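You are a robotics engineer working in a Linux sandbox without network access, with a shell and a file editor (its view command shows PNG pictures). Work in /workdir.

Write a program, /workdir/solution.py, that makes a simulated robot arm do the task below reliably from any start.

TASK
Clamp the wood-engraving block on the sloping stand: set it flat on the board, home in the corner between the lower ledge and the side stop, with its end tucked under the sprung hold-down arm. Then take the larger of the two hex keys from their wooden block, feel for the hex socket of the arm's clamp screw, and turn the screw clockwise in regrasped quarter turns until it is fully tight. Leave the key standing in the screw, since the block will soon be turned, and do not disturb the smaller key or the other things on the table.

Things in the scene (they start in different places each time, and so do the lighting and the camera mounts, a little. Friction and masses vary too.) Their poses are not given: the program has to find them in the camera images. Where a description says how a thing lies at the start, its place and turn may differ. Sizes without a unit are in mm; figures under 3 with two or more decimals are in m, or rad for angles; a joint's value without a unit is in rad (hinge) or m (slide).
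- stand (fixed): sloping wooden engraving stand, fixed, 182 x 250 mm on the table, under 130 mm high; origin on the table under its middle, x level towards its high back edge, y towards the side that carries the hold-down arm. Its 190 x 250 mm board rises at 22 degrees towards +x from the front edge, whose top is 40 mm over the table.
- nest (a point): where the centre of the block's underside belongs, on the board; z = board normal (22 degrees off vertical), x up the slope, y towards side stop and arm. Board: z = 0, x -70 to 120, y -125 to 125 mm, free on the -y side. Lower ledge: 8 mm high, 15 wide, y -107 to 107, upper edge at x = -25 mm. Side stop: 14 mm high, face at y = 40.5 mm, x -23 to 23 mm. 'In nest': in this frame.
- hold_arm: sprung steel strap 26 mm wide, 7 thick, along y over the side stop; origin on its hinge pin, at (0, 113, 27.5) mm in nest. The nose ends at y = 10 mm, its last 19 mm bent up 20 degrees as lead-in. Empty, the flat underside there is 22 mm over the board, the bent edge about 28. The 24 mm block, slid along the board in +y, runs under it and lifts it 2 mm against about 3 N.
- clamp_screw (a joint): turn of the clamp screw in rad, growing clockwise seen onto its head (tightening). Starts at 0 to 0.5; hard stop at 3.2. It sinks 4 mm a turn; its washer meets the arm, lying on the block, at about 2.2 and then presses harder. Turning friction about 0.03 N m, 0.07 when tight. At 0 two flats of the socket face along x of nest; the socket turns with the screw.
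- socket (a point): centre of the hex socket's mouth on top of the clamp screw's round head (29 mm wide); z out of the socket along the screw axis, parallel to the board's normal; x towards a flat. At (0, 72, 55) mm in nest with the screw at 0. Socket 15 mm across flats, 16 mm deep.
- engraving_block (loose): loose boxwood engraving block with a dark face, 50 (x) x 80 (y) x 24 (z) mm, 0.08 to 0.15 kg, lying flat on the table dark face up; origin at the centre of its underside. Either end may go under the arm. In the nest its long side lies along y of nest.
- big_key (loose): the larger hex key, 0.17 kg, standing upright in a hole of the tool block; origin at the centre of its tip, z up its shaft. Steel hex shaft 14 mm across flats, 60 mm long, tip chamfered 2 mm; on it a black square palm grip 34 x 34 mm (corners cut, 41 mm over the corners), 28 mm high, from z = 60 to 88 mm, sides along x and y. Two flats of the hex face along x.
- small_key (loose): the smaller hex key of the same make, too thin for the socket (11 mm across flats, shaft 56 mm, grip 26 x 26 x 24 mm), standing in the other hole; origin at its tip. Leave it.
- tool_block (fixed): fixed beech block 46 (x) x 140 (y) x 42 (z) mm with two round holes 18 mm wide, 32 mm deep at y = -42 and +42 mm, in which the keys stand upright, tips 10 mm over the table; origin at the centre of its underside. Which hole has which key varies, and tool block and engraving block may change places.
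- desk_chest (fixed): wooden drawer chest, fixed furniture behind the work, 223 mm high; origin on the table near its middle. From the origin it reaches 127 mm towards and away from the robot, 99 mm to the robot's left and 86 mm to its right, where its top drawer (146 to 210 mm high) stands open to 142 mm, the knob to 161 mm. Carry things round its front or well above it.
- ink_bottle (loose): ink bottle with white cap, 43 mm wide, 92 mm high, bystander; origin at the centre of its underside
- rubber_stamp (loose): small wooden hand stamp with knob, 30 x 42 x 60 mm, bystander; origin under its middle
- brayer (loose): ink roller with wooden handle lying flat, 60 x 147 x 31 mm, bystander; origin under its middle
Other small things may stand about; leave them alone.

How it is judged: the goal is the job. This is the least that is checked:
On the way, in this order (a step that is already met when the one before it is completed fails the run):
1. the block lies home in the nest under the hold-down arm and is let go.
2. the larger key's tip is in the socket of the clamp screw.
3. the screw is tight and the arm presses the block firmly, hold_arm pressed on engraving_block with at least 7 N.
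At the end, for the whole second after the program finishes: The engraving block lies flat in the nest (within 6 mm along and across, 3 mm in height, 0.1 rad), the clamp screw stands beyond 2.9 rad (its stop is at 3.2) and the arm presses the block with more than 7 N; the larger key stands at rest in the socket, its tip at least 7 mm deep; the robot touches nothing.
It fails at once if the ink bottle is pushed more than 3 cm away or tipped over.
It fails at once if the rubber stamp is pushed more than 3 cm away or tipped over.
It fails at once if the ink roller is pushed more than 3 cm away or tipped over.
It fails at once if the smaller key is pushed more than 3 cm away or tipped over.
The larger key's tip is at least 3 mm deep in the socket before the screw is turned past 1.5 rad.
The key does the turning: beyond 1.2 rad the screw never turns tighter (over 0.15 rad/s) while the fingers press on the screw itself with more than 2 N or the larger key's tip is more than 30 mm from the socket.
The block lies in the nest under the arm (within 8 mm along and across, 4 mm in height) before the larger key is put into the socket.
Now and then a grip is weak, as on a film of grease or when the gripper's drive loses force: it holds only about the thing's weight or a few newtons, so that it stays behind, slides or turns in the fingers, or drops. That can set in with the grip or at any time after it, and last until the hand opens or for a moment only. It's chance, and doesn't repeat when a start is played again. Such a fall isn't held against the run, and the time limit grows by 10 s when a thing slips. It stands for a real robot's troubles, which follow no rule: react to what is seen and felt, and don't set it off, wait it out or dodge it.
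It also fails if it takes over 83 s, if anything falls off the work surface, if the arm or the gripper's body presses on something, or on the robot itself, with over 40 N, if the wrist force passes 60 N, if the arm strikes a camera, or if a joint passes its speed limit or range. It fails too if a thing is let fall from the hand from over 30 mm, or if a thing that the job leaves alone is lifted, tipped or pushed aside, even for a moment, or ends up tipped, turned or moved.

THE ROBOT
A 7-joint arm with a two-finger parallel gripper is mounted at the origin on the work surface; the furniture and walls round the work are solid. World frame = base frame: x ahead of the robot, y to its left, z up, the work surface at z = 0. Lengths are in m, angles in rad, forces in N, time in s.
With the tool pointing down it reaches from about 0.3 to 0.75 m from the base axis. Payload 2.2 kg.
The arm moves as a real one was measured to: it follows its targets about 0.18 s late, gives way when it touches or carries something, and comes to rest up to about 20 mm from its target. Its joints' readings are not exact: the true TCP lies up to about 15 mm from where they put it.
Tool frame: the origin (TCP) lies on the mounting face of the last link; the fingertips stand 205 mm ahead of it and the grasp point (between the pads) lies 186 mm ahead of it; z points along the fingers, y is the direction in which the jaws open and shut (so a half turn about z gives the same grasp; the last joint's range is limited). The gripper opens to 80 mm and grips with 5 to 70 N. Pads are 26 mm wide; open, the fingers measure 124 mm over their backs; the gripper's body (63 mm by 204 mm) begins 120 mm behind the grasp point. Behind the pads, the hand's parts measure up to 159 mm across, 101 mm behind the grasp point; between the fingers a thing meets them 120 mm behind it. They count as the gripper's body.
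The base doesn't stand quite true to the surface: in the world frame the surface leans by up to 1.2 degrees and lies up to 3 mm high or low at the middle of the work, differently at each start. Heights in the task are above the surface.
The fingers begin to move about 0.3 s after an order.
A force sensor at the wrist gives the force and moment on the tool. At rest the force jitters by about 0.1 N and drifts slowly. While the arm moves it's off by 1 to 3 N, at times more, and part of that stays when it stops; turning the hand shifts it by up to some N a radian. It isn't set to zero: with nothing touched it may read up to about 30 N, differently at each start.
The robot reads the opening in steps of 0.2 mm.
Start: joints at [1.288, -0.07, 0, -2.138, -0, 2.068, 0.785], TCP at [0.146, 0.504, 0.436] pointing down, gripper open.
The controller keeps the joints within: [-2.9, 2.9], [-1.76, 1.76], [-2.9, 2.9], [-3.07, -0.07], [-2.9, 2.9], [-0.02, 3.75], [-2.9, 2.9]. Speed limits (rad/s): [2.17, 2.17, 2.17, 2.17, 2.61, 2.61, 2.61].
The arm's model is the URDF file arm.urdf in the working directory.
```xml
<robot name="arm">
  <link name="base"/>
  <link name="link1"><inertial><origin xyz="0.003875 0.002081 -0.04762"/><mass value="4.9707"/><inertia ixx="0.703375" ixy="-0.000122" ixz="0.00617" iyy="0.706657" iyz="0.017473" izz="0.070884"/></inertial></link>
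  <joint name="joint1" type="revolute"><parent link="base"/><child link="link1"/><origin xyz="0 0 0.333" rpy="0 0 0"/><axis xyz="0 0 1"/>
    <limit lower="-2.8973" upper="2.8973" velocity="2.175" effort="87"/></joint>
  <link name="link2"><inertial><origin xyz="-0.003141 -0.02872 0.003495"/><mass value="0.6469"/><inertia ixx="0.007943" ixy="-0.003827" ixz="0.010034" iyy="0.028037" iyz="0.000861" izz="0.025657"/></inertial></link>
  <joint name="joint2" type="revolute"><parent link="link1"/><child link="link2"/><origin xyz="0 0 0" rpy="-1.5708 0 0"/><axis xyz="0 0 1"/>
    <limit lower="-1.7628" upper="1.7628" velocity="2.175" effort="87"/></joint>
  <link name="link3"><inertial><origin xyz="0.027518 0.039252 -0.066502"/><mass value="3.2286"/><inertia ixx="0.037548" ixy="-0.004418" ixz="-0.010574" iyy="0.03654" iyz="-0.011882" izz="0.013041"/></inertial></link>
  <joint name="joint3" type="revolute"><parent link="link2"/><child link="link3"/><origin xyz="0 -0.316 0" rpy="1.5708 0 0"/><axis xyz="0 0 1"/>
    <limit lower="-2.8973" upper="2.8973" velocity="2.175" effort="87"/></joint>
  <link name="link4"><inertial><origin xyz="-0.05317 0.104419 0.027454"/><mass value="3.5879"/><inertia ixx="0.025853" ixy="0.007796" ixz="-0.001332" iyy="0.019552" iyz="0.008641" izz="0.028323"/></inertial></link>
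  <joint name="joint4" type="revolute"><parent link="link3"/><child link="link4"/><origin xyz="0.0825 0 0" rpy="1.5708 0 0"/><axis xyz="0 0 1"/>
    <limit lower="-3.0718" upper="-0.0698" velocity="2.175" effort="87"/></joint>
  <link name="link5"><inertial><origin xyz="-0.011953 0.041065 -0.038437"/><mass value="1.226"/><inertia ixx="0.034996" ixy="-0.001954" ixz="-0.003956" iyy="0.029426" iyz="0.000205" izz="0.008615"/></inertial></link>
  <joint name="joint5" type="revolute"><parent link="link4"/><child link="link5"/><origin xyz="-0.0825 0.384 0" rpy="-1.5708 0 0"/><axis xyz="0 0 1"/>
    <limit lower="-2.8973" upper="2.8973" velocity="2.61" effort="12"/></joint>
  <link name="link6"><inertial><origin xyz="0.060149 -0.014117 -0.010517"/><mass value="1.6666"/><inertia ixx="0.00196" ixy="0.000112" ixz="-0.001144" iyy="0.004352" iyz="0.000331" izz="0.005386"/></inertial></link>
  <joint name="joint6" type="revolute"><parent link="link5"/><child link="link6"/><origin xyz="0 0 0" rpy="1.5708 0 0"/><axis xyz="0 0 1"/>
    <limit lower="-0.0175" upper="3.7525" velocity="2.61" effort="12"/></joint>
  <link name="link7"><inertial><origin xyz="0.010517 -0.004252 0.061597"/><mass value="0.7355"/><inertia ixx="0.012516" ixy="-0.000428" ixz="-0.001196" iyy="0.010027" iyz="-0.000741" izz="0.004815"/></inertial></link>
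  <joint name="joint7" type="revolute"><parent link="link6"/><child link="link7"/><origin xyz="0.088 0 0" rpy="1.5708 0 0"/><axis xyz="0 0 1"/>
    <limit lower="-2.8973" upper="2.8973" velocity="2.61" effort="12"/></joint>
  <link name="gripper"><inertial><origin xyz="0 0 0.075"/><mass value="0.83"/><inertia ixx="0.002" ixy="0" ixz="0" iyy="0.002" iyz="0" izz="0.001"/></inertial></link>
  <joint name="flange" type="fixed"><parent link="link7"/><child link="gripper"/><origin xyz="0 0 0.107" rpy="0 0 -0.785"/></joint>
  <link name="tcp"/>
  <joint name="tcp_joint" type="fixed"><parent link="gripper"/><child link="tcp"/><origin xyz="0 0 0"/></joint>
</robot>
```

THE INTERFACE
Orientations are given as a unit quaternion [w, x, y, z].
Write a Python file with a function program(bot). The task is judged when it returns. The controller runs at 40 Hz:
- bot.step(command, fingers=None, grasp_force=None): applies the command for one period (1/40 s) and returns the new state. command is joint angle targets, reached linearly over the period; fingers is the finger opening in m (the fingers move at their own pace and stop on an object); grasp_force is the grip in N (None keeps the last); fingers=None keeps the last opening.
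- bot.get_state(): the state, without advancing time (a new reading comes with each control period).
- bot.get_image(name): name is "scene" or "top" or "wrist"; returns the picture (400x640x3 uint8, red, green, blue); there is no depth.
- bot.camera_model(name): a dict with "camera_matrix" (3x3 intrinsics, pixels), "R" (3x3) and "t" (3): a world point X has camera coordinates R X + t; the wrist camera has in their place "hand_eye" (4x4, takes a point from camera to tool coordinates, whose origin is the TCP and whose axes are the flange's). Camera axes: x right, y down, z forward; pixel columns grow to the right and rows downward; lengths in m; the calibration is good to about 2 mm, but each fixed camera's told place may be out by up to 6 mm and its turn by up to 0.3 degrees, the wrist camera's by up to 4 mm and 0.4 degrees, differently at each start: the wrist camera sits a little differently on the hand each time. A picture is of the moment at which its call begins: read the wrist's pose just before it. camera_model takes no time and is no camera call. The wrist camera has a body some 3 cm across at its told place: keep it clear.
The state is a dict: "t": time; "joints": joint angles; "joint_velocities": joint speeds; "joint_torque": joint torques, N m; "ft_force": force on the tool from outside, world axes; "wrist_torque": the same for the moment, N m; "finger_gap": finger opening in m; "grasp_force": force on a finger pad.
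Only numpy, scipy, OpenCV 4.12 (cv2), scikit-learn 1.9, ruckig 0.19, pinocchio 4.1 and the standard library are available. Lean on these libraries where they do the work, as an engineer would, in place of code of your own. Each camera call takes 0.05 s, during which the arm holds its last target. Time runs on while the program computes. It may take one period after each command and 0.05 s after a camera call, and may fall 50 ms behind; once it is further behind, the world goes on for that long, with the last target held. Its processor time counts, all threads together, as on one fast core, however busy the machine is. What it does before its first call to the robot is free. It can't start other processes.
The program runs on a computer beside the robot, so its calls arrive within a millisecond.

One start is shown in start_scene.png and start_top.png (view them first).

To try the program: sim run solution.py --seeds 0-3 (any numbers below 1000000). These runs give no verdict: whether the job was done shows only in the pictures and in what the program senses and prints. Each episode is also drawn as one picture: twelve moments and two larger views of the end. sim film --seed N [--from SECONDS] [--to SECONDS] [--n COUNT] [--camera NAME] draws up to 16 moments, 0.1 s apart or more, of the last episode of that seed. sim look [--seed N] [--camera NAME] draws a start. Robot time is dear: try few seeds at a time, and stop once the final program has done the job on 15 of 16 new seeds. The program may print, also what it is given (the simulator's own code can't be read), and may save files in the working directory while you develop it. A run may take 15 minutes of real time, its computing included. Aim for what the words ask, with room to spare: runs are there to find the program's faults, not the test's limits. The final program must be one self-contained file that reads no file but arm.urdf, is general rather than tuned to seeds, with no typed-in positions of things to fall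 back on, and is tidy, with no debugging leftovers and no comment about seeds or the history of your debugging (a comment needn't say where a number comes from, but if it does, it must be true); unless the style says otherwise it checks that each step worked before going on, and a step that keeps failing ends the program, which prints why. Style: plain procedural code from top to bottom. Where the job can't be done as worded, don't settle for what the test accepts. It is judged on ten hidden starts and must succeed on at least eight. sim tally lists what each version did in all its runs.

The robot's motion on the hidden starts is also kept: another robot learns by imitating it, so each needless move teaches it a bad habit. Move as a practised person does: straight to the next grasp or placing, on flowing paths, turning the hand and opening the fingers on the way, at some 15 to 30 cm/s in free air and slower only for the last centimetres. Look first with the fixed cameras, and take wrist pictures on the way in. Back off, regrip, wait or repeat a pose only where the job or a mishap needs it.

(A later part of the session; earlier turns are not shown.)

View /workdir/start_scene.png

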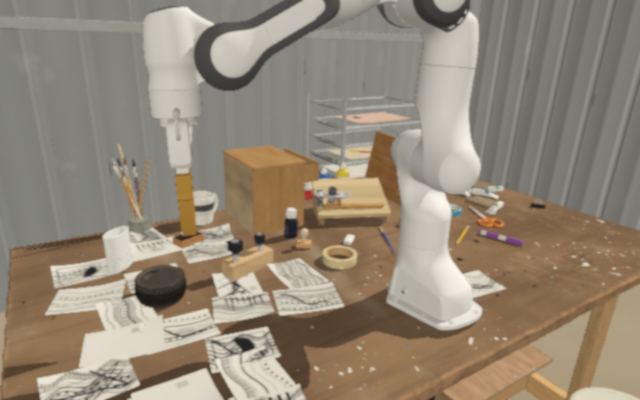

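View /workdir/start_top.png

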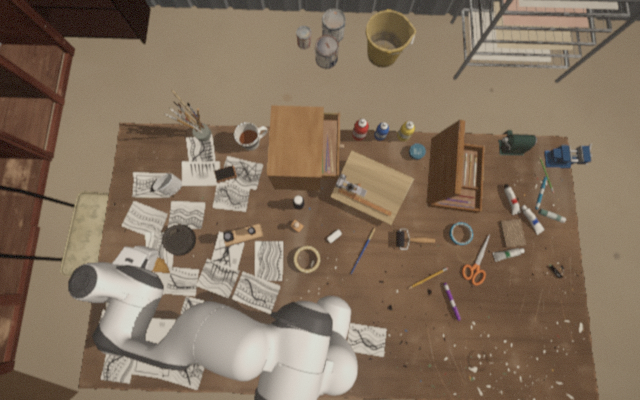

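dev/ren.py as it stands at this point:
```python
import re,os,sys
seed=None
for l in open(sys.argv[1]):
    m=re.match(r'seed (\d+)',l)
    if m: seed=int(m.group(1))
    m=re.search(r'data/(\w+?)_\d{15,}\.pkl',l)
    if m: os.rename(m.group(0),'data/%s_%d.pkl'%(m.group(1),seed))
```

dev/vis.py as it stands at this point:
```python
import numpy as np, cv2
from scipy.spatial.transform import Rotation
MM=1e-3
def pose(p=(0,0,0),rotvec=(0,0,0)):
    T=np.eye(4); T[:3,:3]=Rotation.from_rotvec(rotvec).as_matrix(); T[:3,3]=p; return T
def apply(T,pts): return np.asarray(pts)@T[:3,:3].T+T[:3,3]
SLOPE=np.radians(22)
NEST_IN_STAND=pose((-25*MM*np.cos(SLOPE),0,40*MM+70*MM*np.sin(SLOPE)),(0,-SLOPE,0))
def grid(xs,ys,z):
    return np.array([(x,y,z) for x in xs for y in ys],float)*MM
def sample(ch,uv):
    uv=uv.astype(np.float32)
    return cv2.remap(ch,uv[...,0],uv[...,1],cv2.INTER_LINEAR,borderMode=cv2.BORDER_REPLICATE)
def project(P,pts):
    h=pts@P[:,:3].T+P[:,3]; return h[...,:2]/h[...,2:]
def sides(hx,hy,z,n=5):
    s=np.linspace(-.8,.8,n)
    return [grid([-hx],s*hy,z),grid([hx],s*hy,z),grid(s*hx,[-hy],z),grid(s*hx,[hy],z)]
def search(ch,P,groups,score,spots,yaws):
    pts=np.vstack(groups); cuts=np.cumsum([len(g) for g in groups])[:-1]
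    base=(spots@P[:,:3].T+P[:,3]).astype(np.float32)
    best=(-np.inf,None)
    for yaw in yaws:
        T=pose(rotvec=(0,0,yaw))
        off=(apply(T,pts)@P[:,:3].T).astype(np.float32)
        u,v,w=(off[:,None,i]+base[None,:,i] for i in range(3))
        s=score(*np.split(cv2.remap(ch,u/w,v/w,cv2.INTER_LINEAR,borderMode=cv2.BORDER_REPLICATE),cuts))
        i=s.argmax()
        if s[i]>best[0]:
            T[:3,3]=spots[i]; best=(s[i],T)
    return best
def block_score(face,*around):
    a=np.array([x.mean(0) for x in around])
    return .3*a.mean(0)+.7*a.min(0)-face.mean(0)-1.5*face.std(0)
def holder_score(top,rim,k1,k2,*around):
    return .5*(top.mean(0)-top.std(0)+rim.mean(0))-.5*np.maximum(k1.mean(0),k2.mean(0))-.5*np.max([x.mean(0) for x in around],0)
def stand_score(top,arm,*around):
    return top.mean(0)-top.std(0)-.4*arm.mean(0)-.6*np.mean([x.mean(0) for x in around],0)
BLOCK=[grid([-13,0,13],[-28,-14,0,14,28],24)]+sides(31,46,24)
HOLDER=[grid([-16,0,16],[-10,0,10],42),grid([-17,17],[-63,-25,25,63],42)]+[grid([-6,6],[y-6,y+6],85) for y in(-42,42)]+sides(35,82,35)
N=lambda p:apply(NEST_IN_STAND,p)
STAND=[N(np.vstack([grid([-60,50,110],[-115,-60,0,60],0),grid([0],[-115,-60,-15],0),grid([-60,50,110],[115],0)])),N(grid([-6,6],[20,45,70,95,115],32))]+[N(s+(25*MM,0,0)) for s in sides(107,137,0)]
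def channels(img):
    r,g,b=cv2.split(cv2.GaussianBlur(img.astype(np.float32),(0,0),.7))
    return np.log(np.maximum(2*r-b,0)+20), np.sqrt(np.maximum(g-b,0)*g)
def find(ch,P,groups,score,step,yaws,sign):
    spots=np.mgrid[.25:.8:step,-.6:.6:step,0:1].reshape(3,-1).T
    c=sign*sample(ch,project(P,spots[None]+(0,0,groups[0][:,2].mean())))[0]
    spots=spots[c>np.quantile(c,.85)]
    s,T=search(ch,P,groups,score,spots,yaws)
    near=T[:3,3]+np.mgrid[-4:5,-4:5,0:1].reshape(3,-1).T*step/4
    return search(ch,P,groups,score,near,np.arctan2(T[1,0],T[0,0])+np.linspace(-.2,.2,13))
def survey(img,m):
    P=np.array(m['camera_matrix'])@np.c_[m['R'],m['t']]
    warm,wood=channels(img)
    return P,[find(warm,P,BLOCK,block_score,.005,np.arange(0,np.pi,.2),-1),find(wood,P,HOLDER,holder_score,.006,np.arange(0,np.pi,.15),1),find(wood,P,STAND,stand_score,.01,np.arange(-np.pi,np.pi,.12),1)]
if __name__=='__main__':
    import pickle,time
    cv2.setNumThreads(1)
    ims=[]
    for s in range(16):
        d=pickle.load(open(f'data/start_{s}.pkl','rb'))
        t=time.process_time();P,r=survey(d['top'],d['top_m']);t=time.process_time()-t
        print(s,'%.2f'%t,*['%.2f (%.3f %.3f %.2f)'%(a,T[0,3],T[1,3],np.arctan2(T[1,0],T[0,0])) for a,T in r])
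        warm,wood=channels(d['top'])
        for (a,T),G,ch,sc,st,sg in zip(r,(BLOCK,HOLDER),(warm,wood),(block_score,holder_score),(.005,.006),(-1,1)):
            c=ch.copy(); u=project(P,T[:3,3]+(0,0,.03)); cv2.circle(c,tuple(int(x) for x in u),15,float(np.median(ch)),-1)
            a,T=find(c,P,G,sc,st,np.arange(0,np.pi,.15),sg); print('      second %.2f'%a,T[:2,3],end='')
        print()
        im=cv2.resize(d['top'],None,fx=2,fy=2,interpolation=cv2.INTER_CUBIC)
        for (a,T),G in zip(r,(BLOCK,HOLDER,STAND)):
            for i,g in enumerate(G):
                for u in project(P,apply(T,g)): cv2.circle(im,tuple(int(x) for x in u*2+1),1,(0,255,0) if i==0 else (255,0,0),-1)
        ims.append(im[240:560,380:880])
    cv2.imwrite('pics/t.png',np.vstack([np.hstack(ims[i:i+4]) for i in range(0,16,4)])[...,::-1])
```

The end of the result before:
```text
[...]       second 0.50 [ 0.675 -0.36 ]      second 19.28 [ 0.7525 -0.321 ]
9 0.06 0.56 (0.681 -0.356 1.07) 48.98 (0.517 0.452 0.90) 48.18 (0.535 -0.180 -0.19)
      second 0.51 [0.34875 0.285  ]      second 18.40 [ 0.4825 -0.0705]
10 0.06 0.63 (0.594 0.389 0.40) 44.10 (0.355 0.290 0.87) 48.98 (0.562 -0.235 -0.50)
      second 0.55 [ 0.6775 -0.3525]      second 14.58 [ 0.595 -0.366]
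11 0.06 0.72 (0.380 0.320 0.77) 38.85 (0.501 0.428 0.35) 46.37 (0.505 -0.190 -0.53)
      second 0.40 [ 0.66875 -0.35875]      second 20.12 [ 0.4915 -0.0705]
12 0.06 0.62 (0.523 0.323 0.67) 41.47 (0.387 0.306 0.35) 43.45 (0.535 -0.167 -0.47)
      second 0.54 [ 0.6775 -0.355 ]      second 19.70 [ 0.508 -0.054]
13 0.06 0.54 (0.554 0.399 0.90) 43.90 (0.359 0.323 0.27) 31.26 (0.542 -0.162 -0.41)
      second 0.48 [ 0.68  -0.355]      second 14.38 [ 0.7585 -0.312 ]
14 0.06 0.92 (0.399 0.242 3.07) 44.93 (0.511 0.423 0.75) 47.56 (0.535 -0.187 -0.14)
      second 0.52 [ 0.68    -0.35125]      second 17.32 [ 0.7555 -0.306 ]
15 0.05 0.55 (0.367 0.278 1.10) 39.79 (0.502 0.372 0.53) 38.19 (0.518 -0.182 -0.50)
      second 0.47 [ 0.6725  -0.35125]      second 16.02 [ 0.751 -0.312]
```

```bash
cd /workdir; sed -i 's/np.log(np.maximum(2\*r-b,0)+20)/np.log(g+2*abs(r-b)+20)/' dev/vis.py; OMP_NUM_THREADS=1 python3 dev/vis.py | cut -c1-48 | paste - -
```

```text
0 0.05 0.77 (0.555 0.410 0.00) 37.35 (0.331 0.32	      second 0.32 [0.68875 0.27125]      second 
1 0.05 0.93 (0.579 0.388 0.53) 47.08 (0.394 0.29	      second 0.43 [ 0.36375 -0.34625]      secon
2 0.05 0.65 (0.564 0.414 0.23) 34.04 (0.316 0.31	      second 0.46 [ 0.29 -0.3 ]      second 17.0
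3 0.05 0.76 (0.569 0.385 0.70) 46.08 (0.356 0.26	      second 0.38 [ 0.29    -0.29625]      secon
4 0.05 0.62 (0.516 0.390 0.70) 45.58 (0.333 0.32	      second 0.32 [ 0.27   -0.2825]      second 
5 0.05 0.76 (0.380 0.279 0.43) 41.57 (0.497 0.39	      second 0.39 [ 0.31625 -0.3225 ]      secon
6 0.05 0.53 (0.360 0.303 0.87) 47.04 (0.544 0.42	      second 0.28 [ 0.31625 -0.2975 ]      secon
7 0.05 0.72 (0.515 0.446 0.47) 45.52 (0.338 0.27	      second 0.48 [ 0.33875 -0.34375]      secon
8 0.05 0.65 (0.386 0.326 0.27) 64.11 (0.555 0.36	      second 0.36 [ 0.3375  -0.35125]      secon
9 0.05 0.57 (0.349 0.285 0.33) 48.98 (0.517 0.45	      second 0.42 [ 0.30625 -0.32   ]      secon
10 0.05 0.64 (0.594 0.389 0.40) 44.10 (0.355 0.2	      second 0.32 [ 0.3025 -0.3175]      second 
11 0.05 0.81 (0.380 0.321 0.77) 38.85 (0.501 0.4	      second 0.48 [ 0.32875 -0.31625]      secon
12 0.05 0.61 (0.523 0.323 0.67) 41.47 (0.387 0.3	      second 0.45 [ 0.30125 -0.33875]      secon
13 0.05 0.54 (0.554 0.399 0.90) 43.90 (0.359 0.3	      second 0.28 [ 0.2775 -0.305 ]      second 
14 0.05 1.00 (0.399 0.242 3.07) 44.93 (0.511 0.4	      second 0.53 [ 0.2825  -0.25875]      secon
15 0.05 0.61 (0.367 0.278 1.10) 39.79 (0.502 0.3	      second 0.30 [ 0.32    -0.31625]      secon
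```

```bash
cd /workdir; cat > dev/kin.py <<'E'
import pinocchio as pin
MODEL=pin.buildModelFromUrdf('arm.urdf'); DATA=MODEL.createData(); TCP=MODEL.getFrameId('tcp')
def fk(q):
    pin.framesForwardKinematics(MODEL,DATA,np.asarray(q)); return DATA.oMf[TCP].homogeneous.copy()
def ik(T,q):
    q=q.copy()
    for _ in range(20):
        C=fk(q); e=np.r_[T[:3,3]-C[:3,3],pin.log3(T[:3,:3]@C[:3,:3].T)]
        if np.linalg.norm(e)<1e-5: break
        J=pin.computeFrameJacobian(MODEL,DATA,q,TCP,pin.LOCAL_WORLD_ALIGNED)
        q+=J.T@np.linalg.solve(J@J.T+1e-4*np.eye(6),e)
    return q
E
(sed '/^if __name__/,$d' dev/vis.py; cat dev/kin.py; cat <<'E'
import pickle,time
def program(bot):
    log=[];pics=[]
    P,r=survey(bot.get_image('top'),bot.camera_model('top'))
    B,H,S=[x[1] for x in r]; Nn=S@NEST_IN_STAND
    st=bot.get_state(); cur=[st['joints'].copy(),fk(st['joints'])]
    def step(q,**k):
        s=bot.step(q,**k); log.append((q.copy(),s)); return s
    def shot(n):
        s=bot.get_state(); pics.append((n,s,bot.get_image('wrist')))
    def go(G,dur,wait=0.8,shots=(),**k):
        T=G@pose((0,0,-.186)); A=cur[1]; w=pin.log3(T[:3,:3]@A[:3,:3].T); n=int(dur*40)
        for i in range(1,n+1):
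            u=i/n; u=u**3*(10-15*u+6*u*u)
            C=np.eye(4); C[:3,:3]=pin.exp3(u*w)@A[:3,:3]; C[:3,3]=A[:3,3]+u*(T[:3,3]-A[:3,3])
            cur[0]=ik(C,cur[0]); step(cur[0],**k)
            if i in shots: shot('moving')
        cur[1]=T
        for i in range(int(wait*40)): step(cur[0])
    D=pose(rotvec=(0,0,np.pi/2))@pose(rotvec=(np.pi,0,0))
    for z in (.16,.09): go(B@pose((0,0,z))@D,1.6 if z>.1 else 1,shots=(30,)); shot('block')
    go(H@pose((0,0,.22))@D,1.5); shot('holder')
    go(H@pose((0,-.042,.15))@D,1.); shot('holder')
    go(H@pose((0,0,.3))@D,1.,0)
    go(Nn@pose((0,-.035,.24))@D,2.5,shots=(80,)); shot('stand')
    go(Nn@pose((0,-.035,.12))@D,1,fingers=.05); shot('stand')
    go(Nn@pose((0,.072,.16))@D,1,fingers=.034); shot('stand')
    go(Nn@pose((0,.072,.16))@D@pose(rotvec=(0,0,np.pi/2)),1.3); shot('stand')
    go(Nn@pose((0,.072,.16))@D,1.3,fingers=0); shot('stand')
    go(Nn@pose((0.03,-.035,.06))@D,1.5); shot('stand')
    f0=bot.get_state()['ft_force']; z=.06
    while z>-.04:
        z-=.0004; cur[1]=Nn@pose((0.03,-.035,z))@D@pose((0,0,-.186)); cur[0]=ik(cur[1],cur[0]); s=step(cur[0])
        if np.linalg.norm(s['ft_force']-f0)>15: break
    for i in range(20): step(cur[0])
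    shot('touch')
    go(Nn@pose((0.03,-.035,.1))@D,2)
    fn='data/ex_%d.pkl'%time.time_ns(); pickle.dump(dict(log=log,pics=pics,m=bot.camera_model('wrist'),B=B,H=H,S=S),open(fn,'wb')); print(fn)
E
) > dev/ex.py; sim run dev/ex.py --seeds 3 | tee /tmp/o.txt; python3 dev/ren.py /tmp/o.txt
python3 - <<'E'
import pickle,cv2,numpy as np
d=pickle.load(open('data/ex_3.pkl','rb')); ims=[p[2] for p in d['pics']]; print([p[0] for p in d['pics']])
ims+=[ims[0]*0]*(-len(ims)%3)
cv2.imwrite('pics/t.png',np.vstack([np.hstack(ims[i:i+3]) for i in range(0,len(ims),3)])[...,::-1])
E
```

View /workdir/pics/t.png

```text
seed 3: ran (31.08 s, 0.06 s of it while the program computed)
  peaks (forces smoothed over 0.04 s; joint_speed as a share of its limit): {'wrist_N': 24.87, 'joint_speed': 0.73}
  printed:
    data/ex_1799221949163933366.pkl
seed 3 drawn, picture: /workdir/pics/film_19_3.png
1 run
['moving', 'block', 'moving', 'block', 'holder', 'holder', 'moving', 'stand', 'stand', 'stand', 'stand', 'stand', 'stand', 'touch']
```

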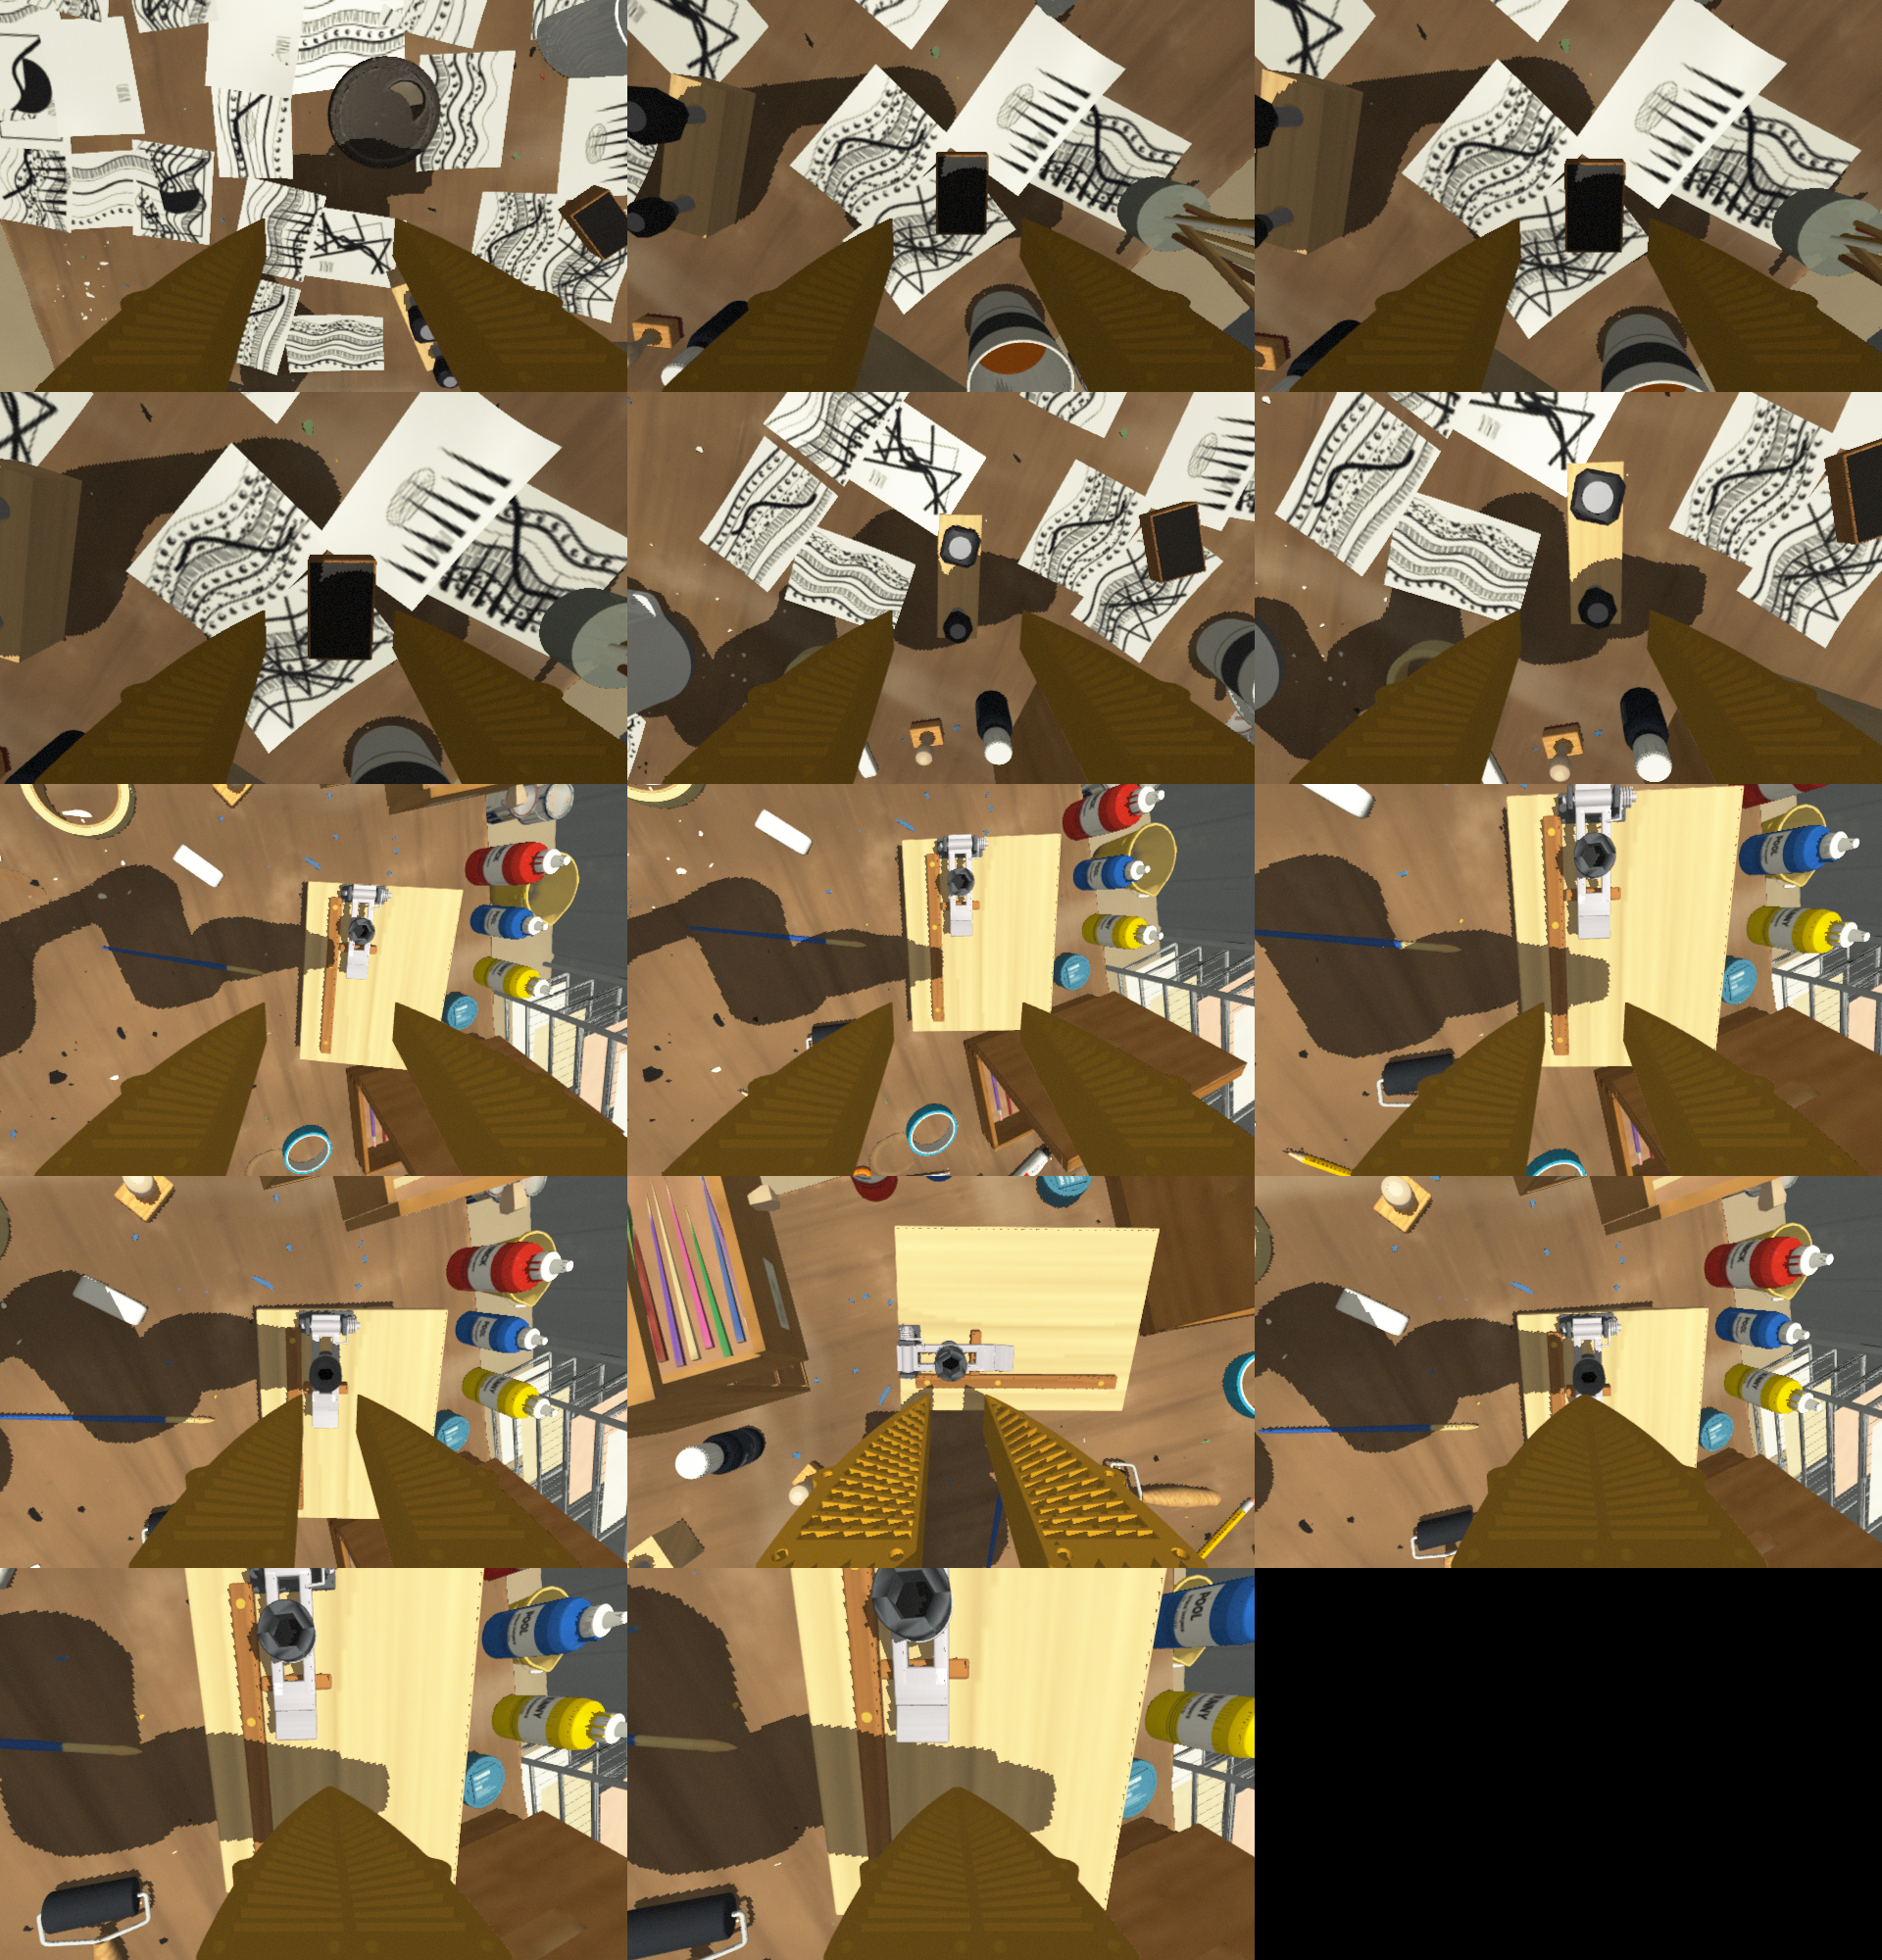

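```bash
cd /workdir; cat > dev/plot.py <<'E'
import numpy as np,cv2
COL=[(0,0,220),(0,160,0),(220,0,0),(0,160,200),(200,0,200),(160,160,0),(0,0,0)]
def plot(t,rows,fn='pics/p.png',W=1800,H=230):
    out=[]
    for name,Y in rows:
        Y=np.asarray(Y,float).reshape(len(t),-1); im=np.full((H,W,3),255,np.uint8)
        lo,hi=np.nanmin(Y),np.nanmax(Y); hi+=1e-9
        X=60+(t-t[0])/(t[-1]-t[0])*(W-70); f=lambda y:H-15-(y-lo)/(hi-lo)*(H-30)
        stp=10**np.floor(np.log10((hi-lo)/2.5)); stp*=1 if (hi-lo)/stp<10 else 2 if (hi-lo)/stp<18 else 5
        for v in np.arange(np.ceil(lo/stp)*stp,hi,stp):
            cv2.line(im,(60,int(f(v))),(W,int(f(v))),(225,225,225)); cv2.putText(im,'%.3g'%round(v,6),(2,int(f(v))+4),0,.4,(0,0,0))
        for v in np.arange(np.ceil(t[0]),t[-1],1 if t[-1]-t[0]>6 else .5):
            x=int(np.interp(v,t,X)); cv2.line(im,(x,0),(x,H),(225,225,225)); cv2.putText(im,'%g'%v,(x,H-2),0,.4,(0,0,0))
        for k in range(Y.shape[1]): cv2.polylines(im,[np.c_[X,f(np.nan_to_num(Y[:,k]))].astype(np.int32)],False,COL[k%7],1,cv2.LINE_AA)
        cv2.putText(im,name,(70,14),0,.5,(0,0,0)); out.append(im)
    cv2.imwrite(fn,np.vstack(out))
E
cat > dev/a1.py <<'E'
import pickle,cv2,numpy as np
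from kin import *
import kin; kin.np=np
from plot import plot
np.set_printoptions(precision=3,suppress=True,linewidth=150)
d=pickle.load(open('data/ex_3.pkl','rb')); L=d['log']
t=np.array([s['t'] for q,s in L]); qc=np.array([q for q,s in L]); g=lambda k:np.array([s[k] for q,s in L])
q=g('joints'); qd=np.stack([np.interp(t-.18,t,qc[:,i]) for i in range(7)],1)
tip=lambda Q:np.array([(fk(x)@[0,0,.186,1])[:3] for x in Q])
grav=np.array([pin.computeGeneralizedGravity(MODEL,DATA,x).copy() for x in q])
plot(t,[('v',g('joint_velocities')),('q-qdelayed mrad',(q-qd)*1e3),('tip err mm',(tip(q)-tip(qd))*1e3),('F',g('ft_force')-g('ft_force')[0]),('M',g('wrist_torque')-g('wrist_torque')[0]),('tau-g',g('joint_torque')-grav),('gap',g('finger_gap'))])
P=d['pics']
z=lambda i,x,y,w=160:cv2.resize(P[i][2][max(y-w//2,0):max(y-w//2,0)+w,x-w//2:x+w//2],(480,480),interpolation=cv2.INTER_CUBIC)
im=np.vstack([np.hstack([z(3,350,220),z(4,340,190),z(5,350,105,100),z(5,350,220,100)]),np.hstack([z(8,348,80),z(9,332,200,100),z(12,295,70),z(13,290,50,100)])])
im=(255*(im/255.)**.7).astype(np.uint8)
cv2.imwrite('pics/t.png',im[...,::-1])
E
python3 dev/a1.py
```

View /workdir/pics/t.png

View /workdir/pics/p.png

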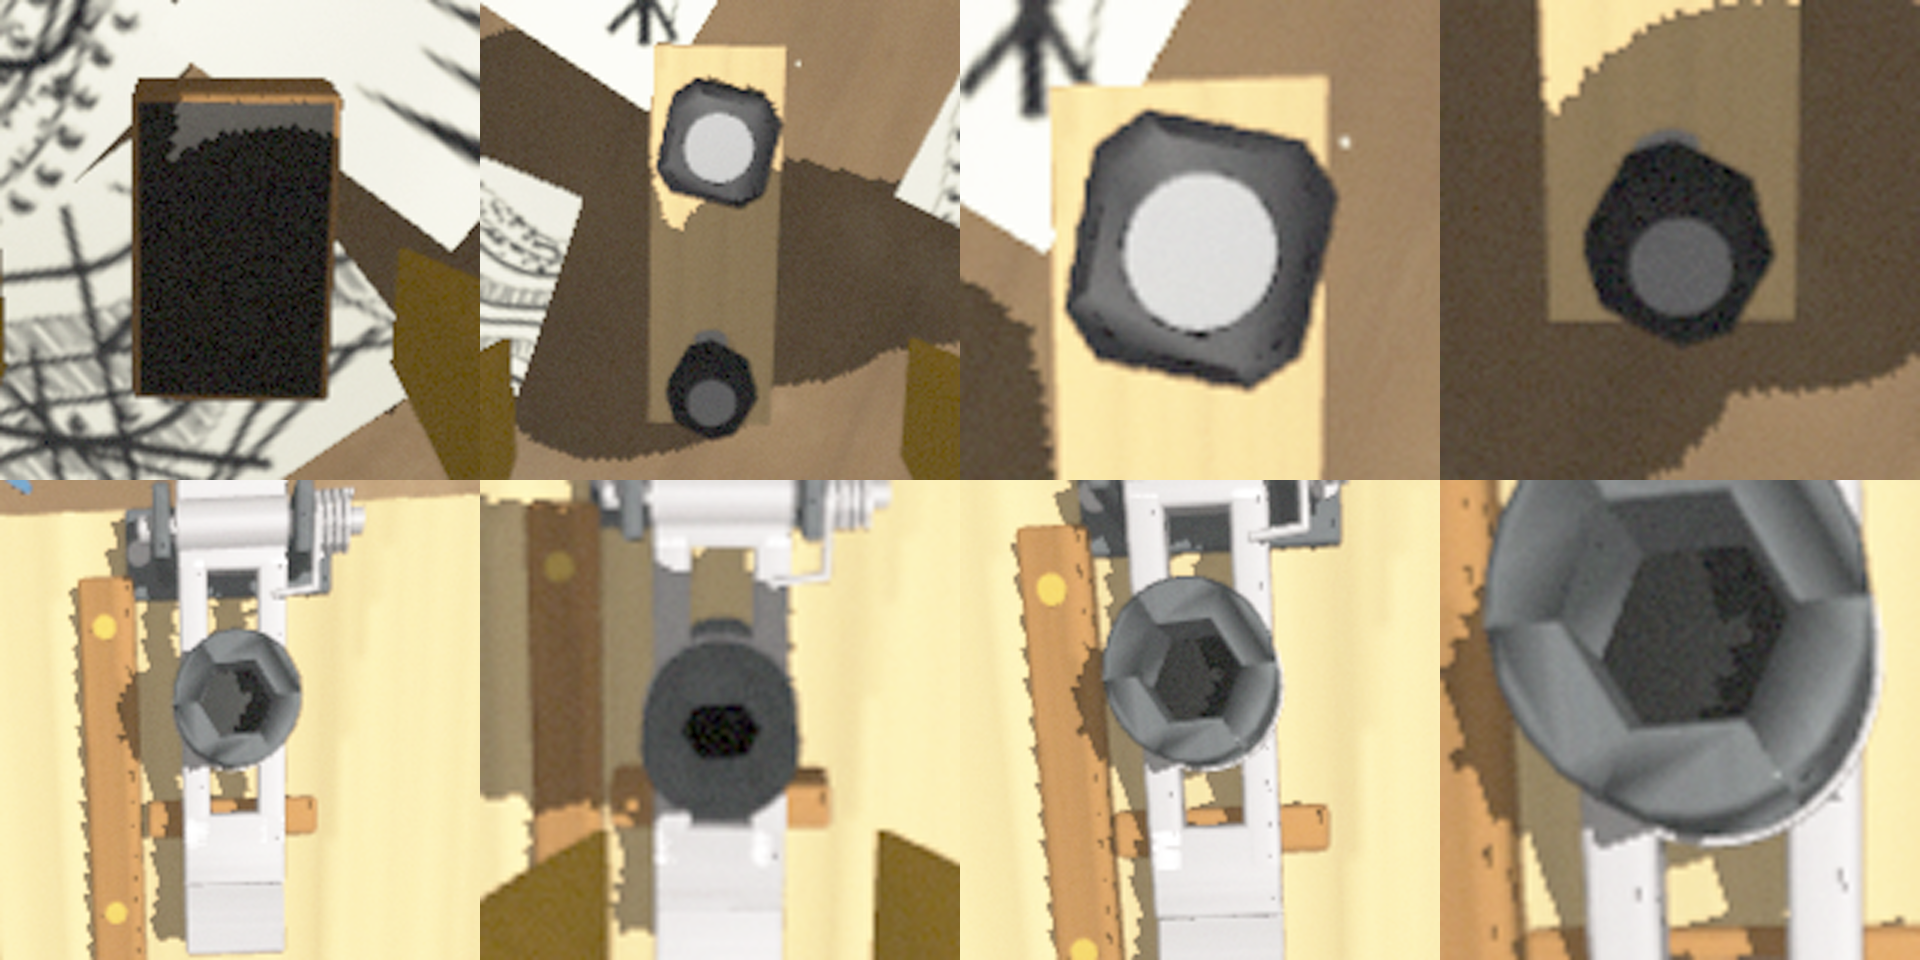

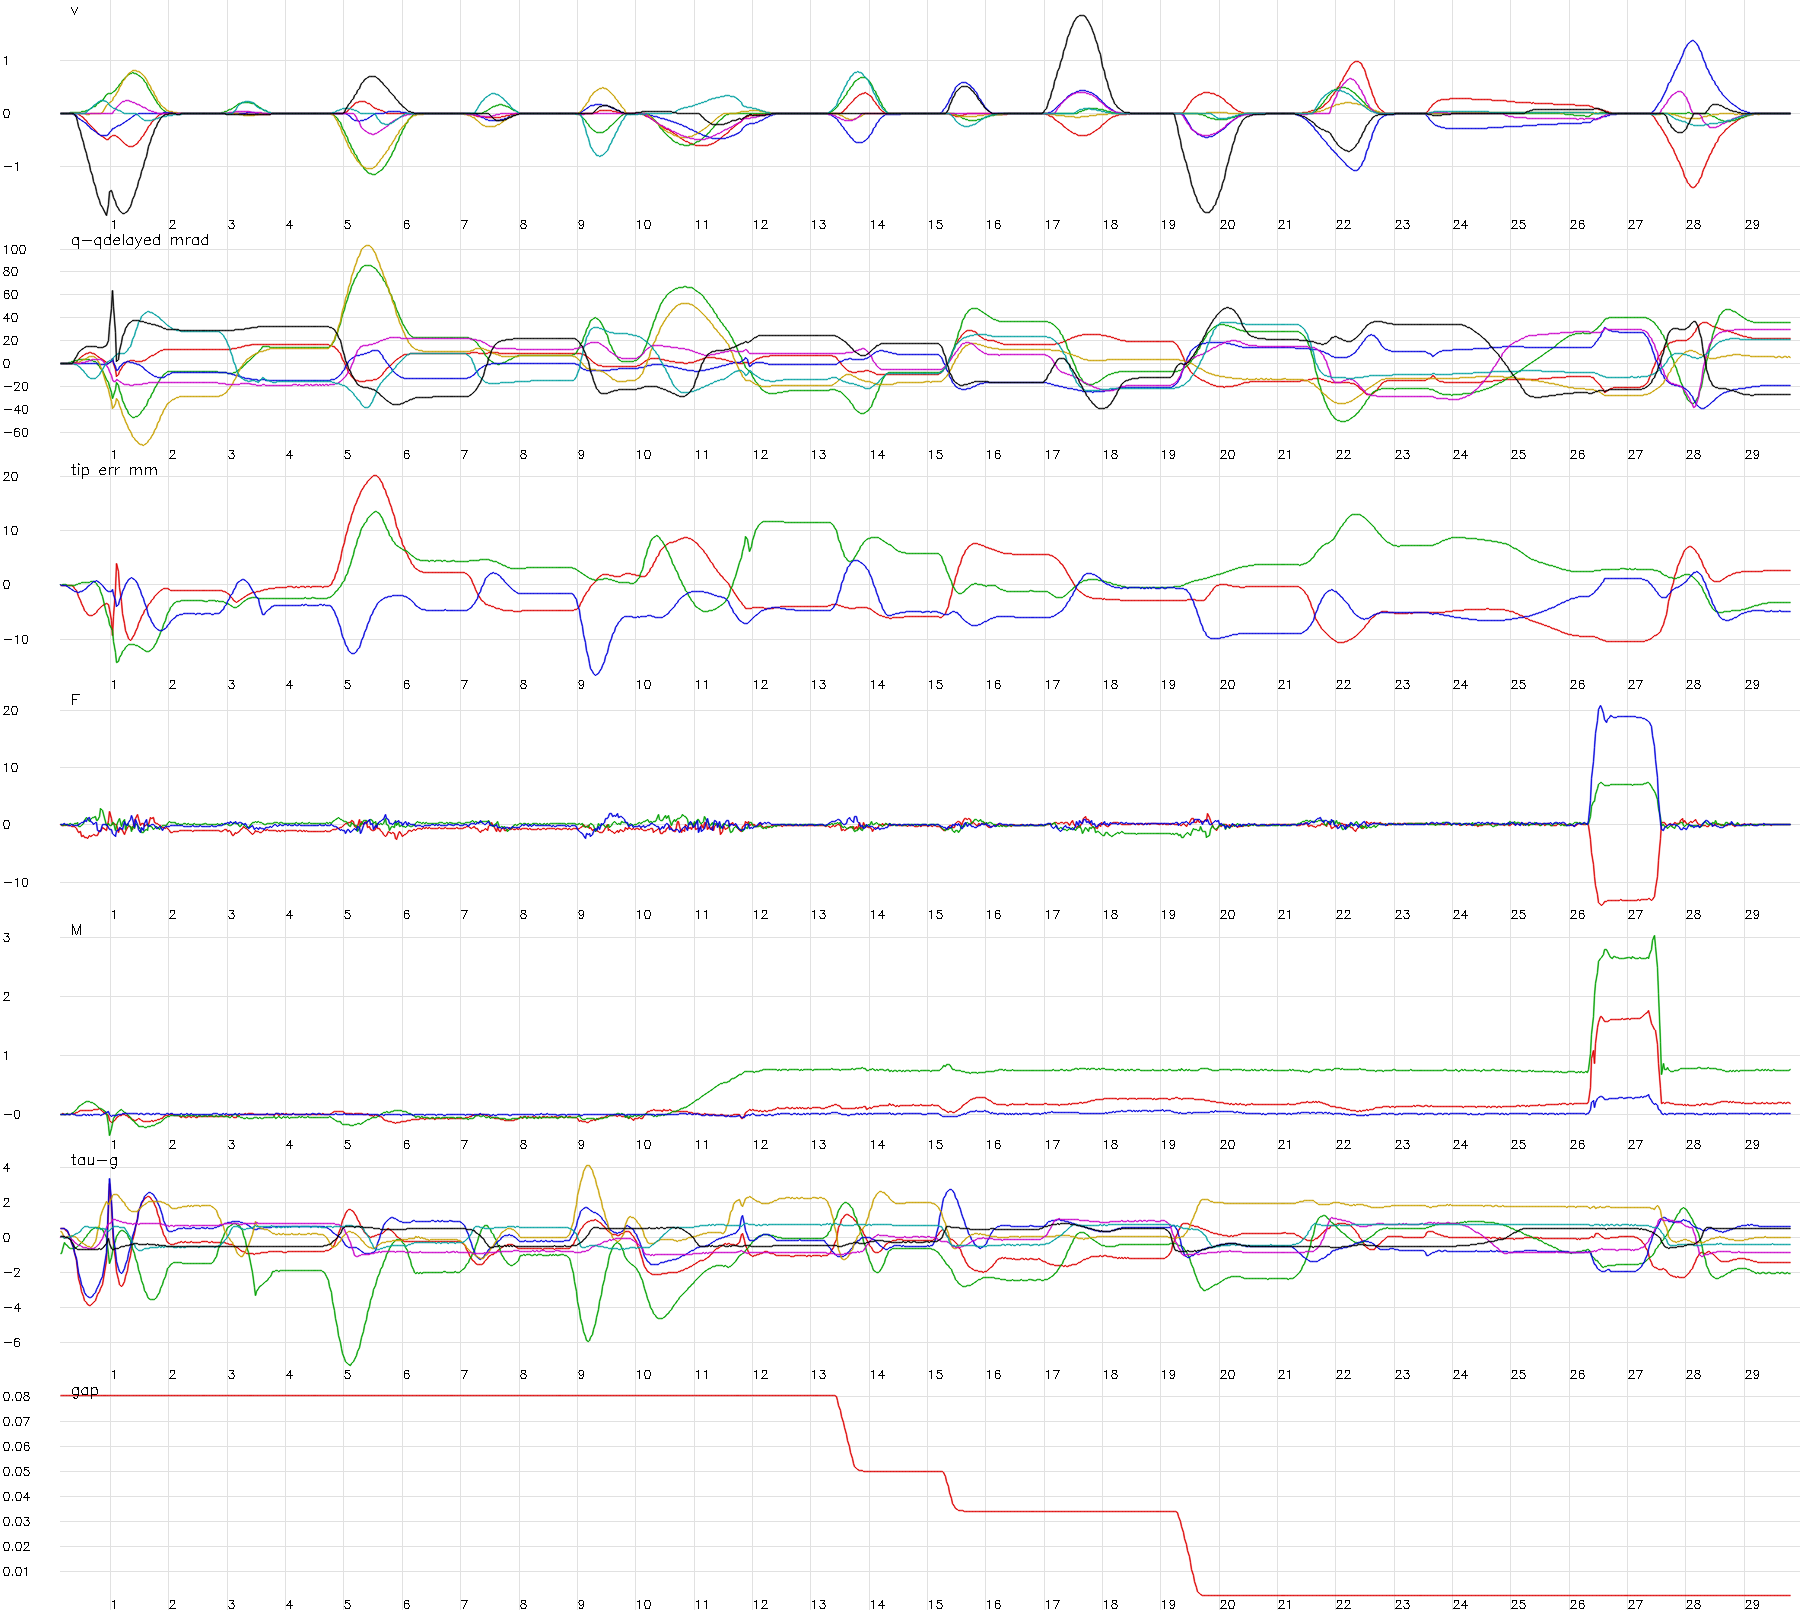

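```bash
cd /workdir; cat > dev/a2.py <<'E'
import pickle,cv2,numpy as np
from kin import *
import kin; kin.np=np
np.set_printoptions(precision=3,suppress=True,linewidth=170)
d=pickle.load(open('data/ex_3.pkl','rb')); L=d['log']
t=np.array([s['t'] for q,s in L]); qc=np.array([q for q,s in L]); g=lambda k:np.array([s[k] for q,s in L])
q=g('joints'); v=g('joint_velocities')
for i in range(0,len(t),60): print('%.1f'%t[i],q[i])
grav=np.array([pin.computeGeneralizedGravity(MODEL,DATA,x).copy() for x in q]); tau=g('joint_torque')-grav
Js=np.array([pin.computeFrameJacobian(MODEL,DATA,x,TCP,pin.LOCAL_WORLD_ALIGNED).copy() for x in q])
ok=(t<26.2)&(t>2)
for delay in (0,.0125,.025,.05,.075,.1):
    qd=np.stack([np.interp(t-delay,t,qc[:,i]) for i in range(7)],1); e=qd-q
    I=np.eye(7); A=[]
    for j in range(7): A.append(e*I[j])
    for j in range(7): A.append(-v*I[j])
    for x in (e,-v):
        for sl in (slice(0,3),slice(3,6)): A.append(np.einsum('nki,nkj,nj->ni',Js[:,sl],Js[:,sl],x))
    for j in range(7): A.append(np.ones_like(e)*I[j])
    for j in range(1,6): A.append(grav*I[j])
    A=np.stack(A,-1)[ok].reshape(-1,len(A)); b=tau[ok].ravel()
    x=np.linalg.lstsq(A,b,rcond=None)[0]; print(delay,(A@x-b).reshape(-1,7).std(0),'\n',x[:7],x[7:14],x[14:18],x[18:])
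a=np.gradient(v,t,axis=0)
Ma=np.array([pin.rnea(MODEL,DATA,*z).copy() for z in zip(q,v,a)])-grav
for j in range(7):
    m=ok&(abs(v[:,j])>.02); A=np.c_[np.sign(v[m,j]),v[m,j],a[m,j],np.ones(m.sum())]; b=(tau-Ma)[m,j]
    x=np.linalg.lstsq(A,b,rcond=None)[0]; print(j,x,(A@x-b).std())
print(g('wrist_torque')[500:520].std(0),v[500:520].std(0),q[500:520].std(0)*1e3)
E
python3 dev/a2.py
```

```text
0.1 [ 1.288 -0.066 -0.    -2.138  0.     2.068  0.785]
1.7 [ 0.813  0.451 -0.243 -1.692  0.107  2.137 -0.883]
3.2 [ 0.797  0.539 -0.237 -1.613  0.119  2.125 -0.941]
4.8 [ 0.794  0.611 -0.23  -1.623  0.133  2.202 -0.947]
6.3 [ 0.893 -0.277 -0.259 -2.443 -0.065  2.17  -0.484]
7.9 [ 0.857 -0.215 -0.314 -2.562 -0.082  2.34  -0.522]
9.4 [ 0.864 -0.303 -0.267 -2.445 -0.083  2.141 -0.508]
10.9 [ 0.649 -0.645 -0.328 -2.547 -0.288  1.996 -0.444]
12.5 [ 0.23  -0.853 -0.765 -2.654 -0.638  2.275 -0.568]
14.0 [ 0.364 -0.55  -1.009 -2.684 -0.682  2.647 -0.568]
15.6 [ 0.392 -0.476 -0.94  -2.686 -0.682  2.686 -0.488]
17.1 [ 0.384 -0.528 -0.756 -2.708 -0.682  2.606 -0.302]
18.6 [ 0.098 -0.484 -0.454 -2.743 -0.407  2.647  1.032]
20.2 [ 0.335 -0.525 -0.709 -2.734 -0.654  2.625 -0.19 ]
21.7 [ 0.374 -0.528 -0.799 -2.726 -0.676  2.633 -0.341]
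23.2 [ 0.948 -0.218 -1.543 -2.581 -0.369  2.91  -0.763]
24.8 [ 1.259 -0.214 -1.852 -2.561 -0.36   2.955 -0.771]
26.3 [ 1.556 -0.223 -2.165 -2.533 -0.48   2.993 -0.689]
27.8 [ 1.442 -0.222 -2.042 -2.532 -0.442  2.99  -0.7  ]
29.3 [ 0.593 -0.285 -1.193 -2.576 -0.474  2.807 -0.713]
0 [0.323 0.364 0.303 0.362 0.237 0.174 0.206] 
 [26.667 25.601 31.758 17.904 30.871 20.288  9.158] [4.457 5.499 5.495 3.894 4.361 2.735 1.381] [233.356   7.044  32.385   1.341] [-0.224 -0.535  0.205  2.309  0.295 -0.671  0.001  0.008 -0.043 -0.097 -0.592  0.279]
0.0125 [0.305 0.315 0.272 0.315 0.198 0.142 0.174] 
 [28.172 26.408 35.978 19.809 32.112 21.52   9.603] [4.46  5.591 5.945 4.368 4.265 2.74  1.388] [261.945   8.64   33.994   1.536] [-0.206 -0.511  0.186  1.86   0.242 -0.626  0.014  0.006 -0.044 -0.079 -0.49   0.254]
0.025 [0.285 0.259 0.232 0.261 0.152 0.107 0.135] 
 [29.542 27.127 40.673 21.82  33.202 22.644  9.872] [4.398 5.67  6.383 4.868 4.109 2.693 1.358] [295.248  10.541  35.622   1.743] [-0.187 -0.483  0.164  1.357  0.185 -0.566  0.027  0.004 -0.044 -0.059 -0.378  0.222]
0.05 [0.25  0.143 0.144 0.146 0.06  0.042 0.051] 
 [31.082 28.414 49.391 25.381 34.534 24.293  9.681] [3.944 5.715 6.787 5.684 3.541 2.396 1.158] [366.169  14.324  37.112   2.012] [-0.15  -0.425  0.121  0.346  0.069 -0.409  0.05   0.001 -0.045 -0.019 -0.153  0.145]
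0.075 [0.244 0.103 0.112 0.102 0.063 0.033 0.055] 
 [30.867 30.027 55.332 27.259 34.827 25.22   8.71 ] [3.119 5.654 6.372 6.025 2.722 1.907 0.845] [430.138  17.136  34.69    1.976] [-0.122 -0.369  0.088 -0.432 -0.048 -0.231  0.063 -0.002 -0.046  0.011  0.065  0.063]
0.1 [0.284 0.239 0.209 0.207 0.135 0.069 0.131] 
 [29.364 32.164 56.728 26.754 34.426 25.601  7.592] [2.116 5.408 5.158 5.735 1.776 1.317 0.527] [465.069  18.096  27.033   1.629] [-0.111 -0.33   0.071 -0.684 -0.156 -0.091  0.064 -0.003 -0.045  0.019  0.251  0.006]
0 [ 0.717 -0.023  0.121 -0.512] 0.21502595581641434
1 [ 1.039  1.077  0.172 -1.474] 0.4051632019350495
2 [0.713 0.133 0.12  0.096] 0.15061204701017744
3 [0.999 0.049 0.096 0.949] 0.17843266309369837
4 [ 0.858  0.132  0.063 -0.003] 0.03627279907684169
5 [ 0.6   -0.003  0.061  0.091] 0.06713647941728224
6 [0.5   0.069 0.044 0.003] 0.01839695446266727
[0.022 0.005 0.01 ] [0.003 0.066 0.053 0.005 0.028 0.096 0.001] [0.043 5.309 4.124 0.124 2.368 7.993 0.016]
```

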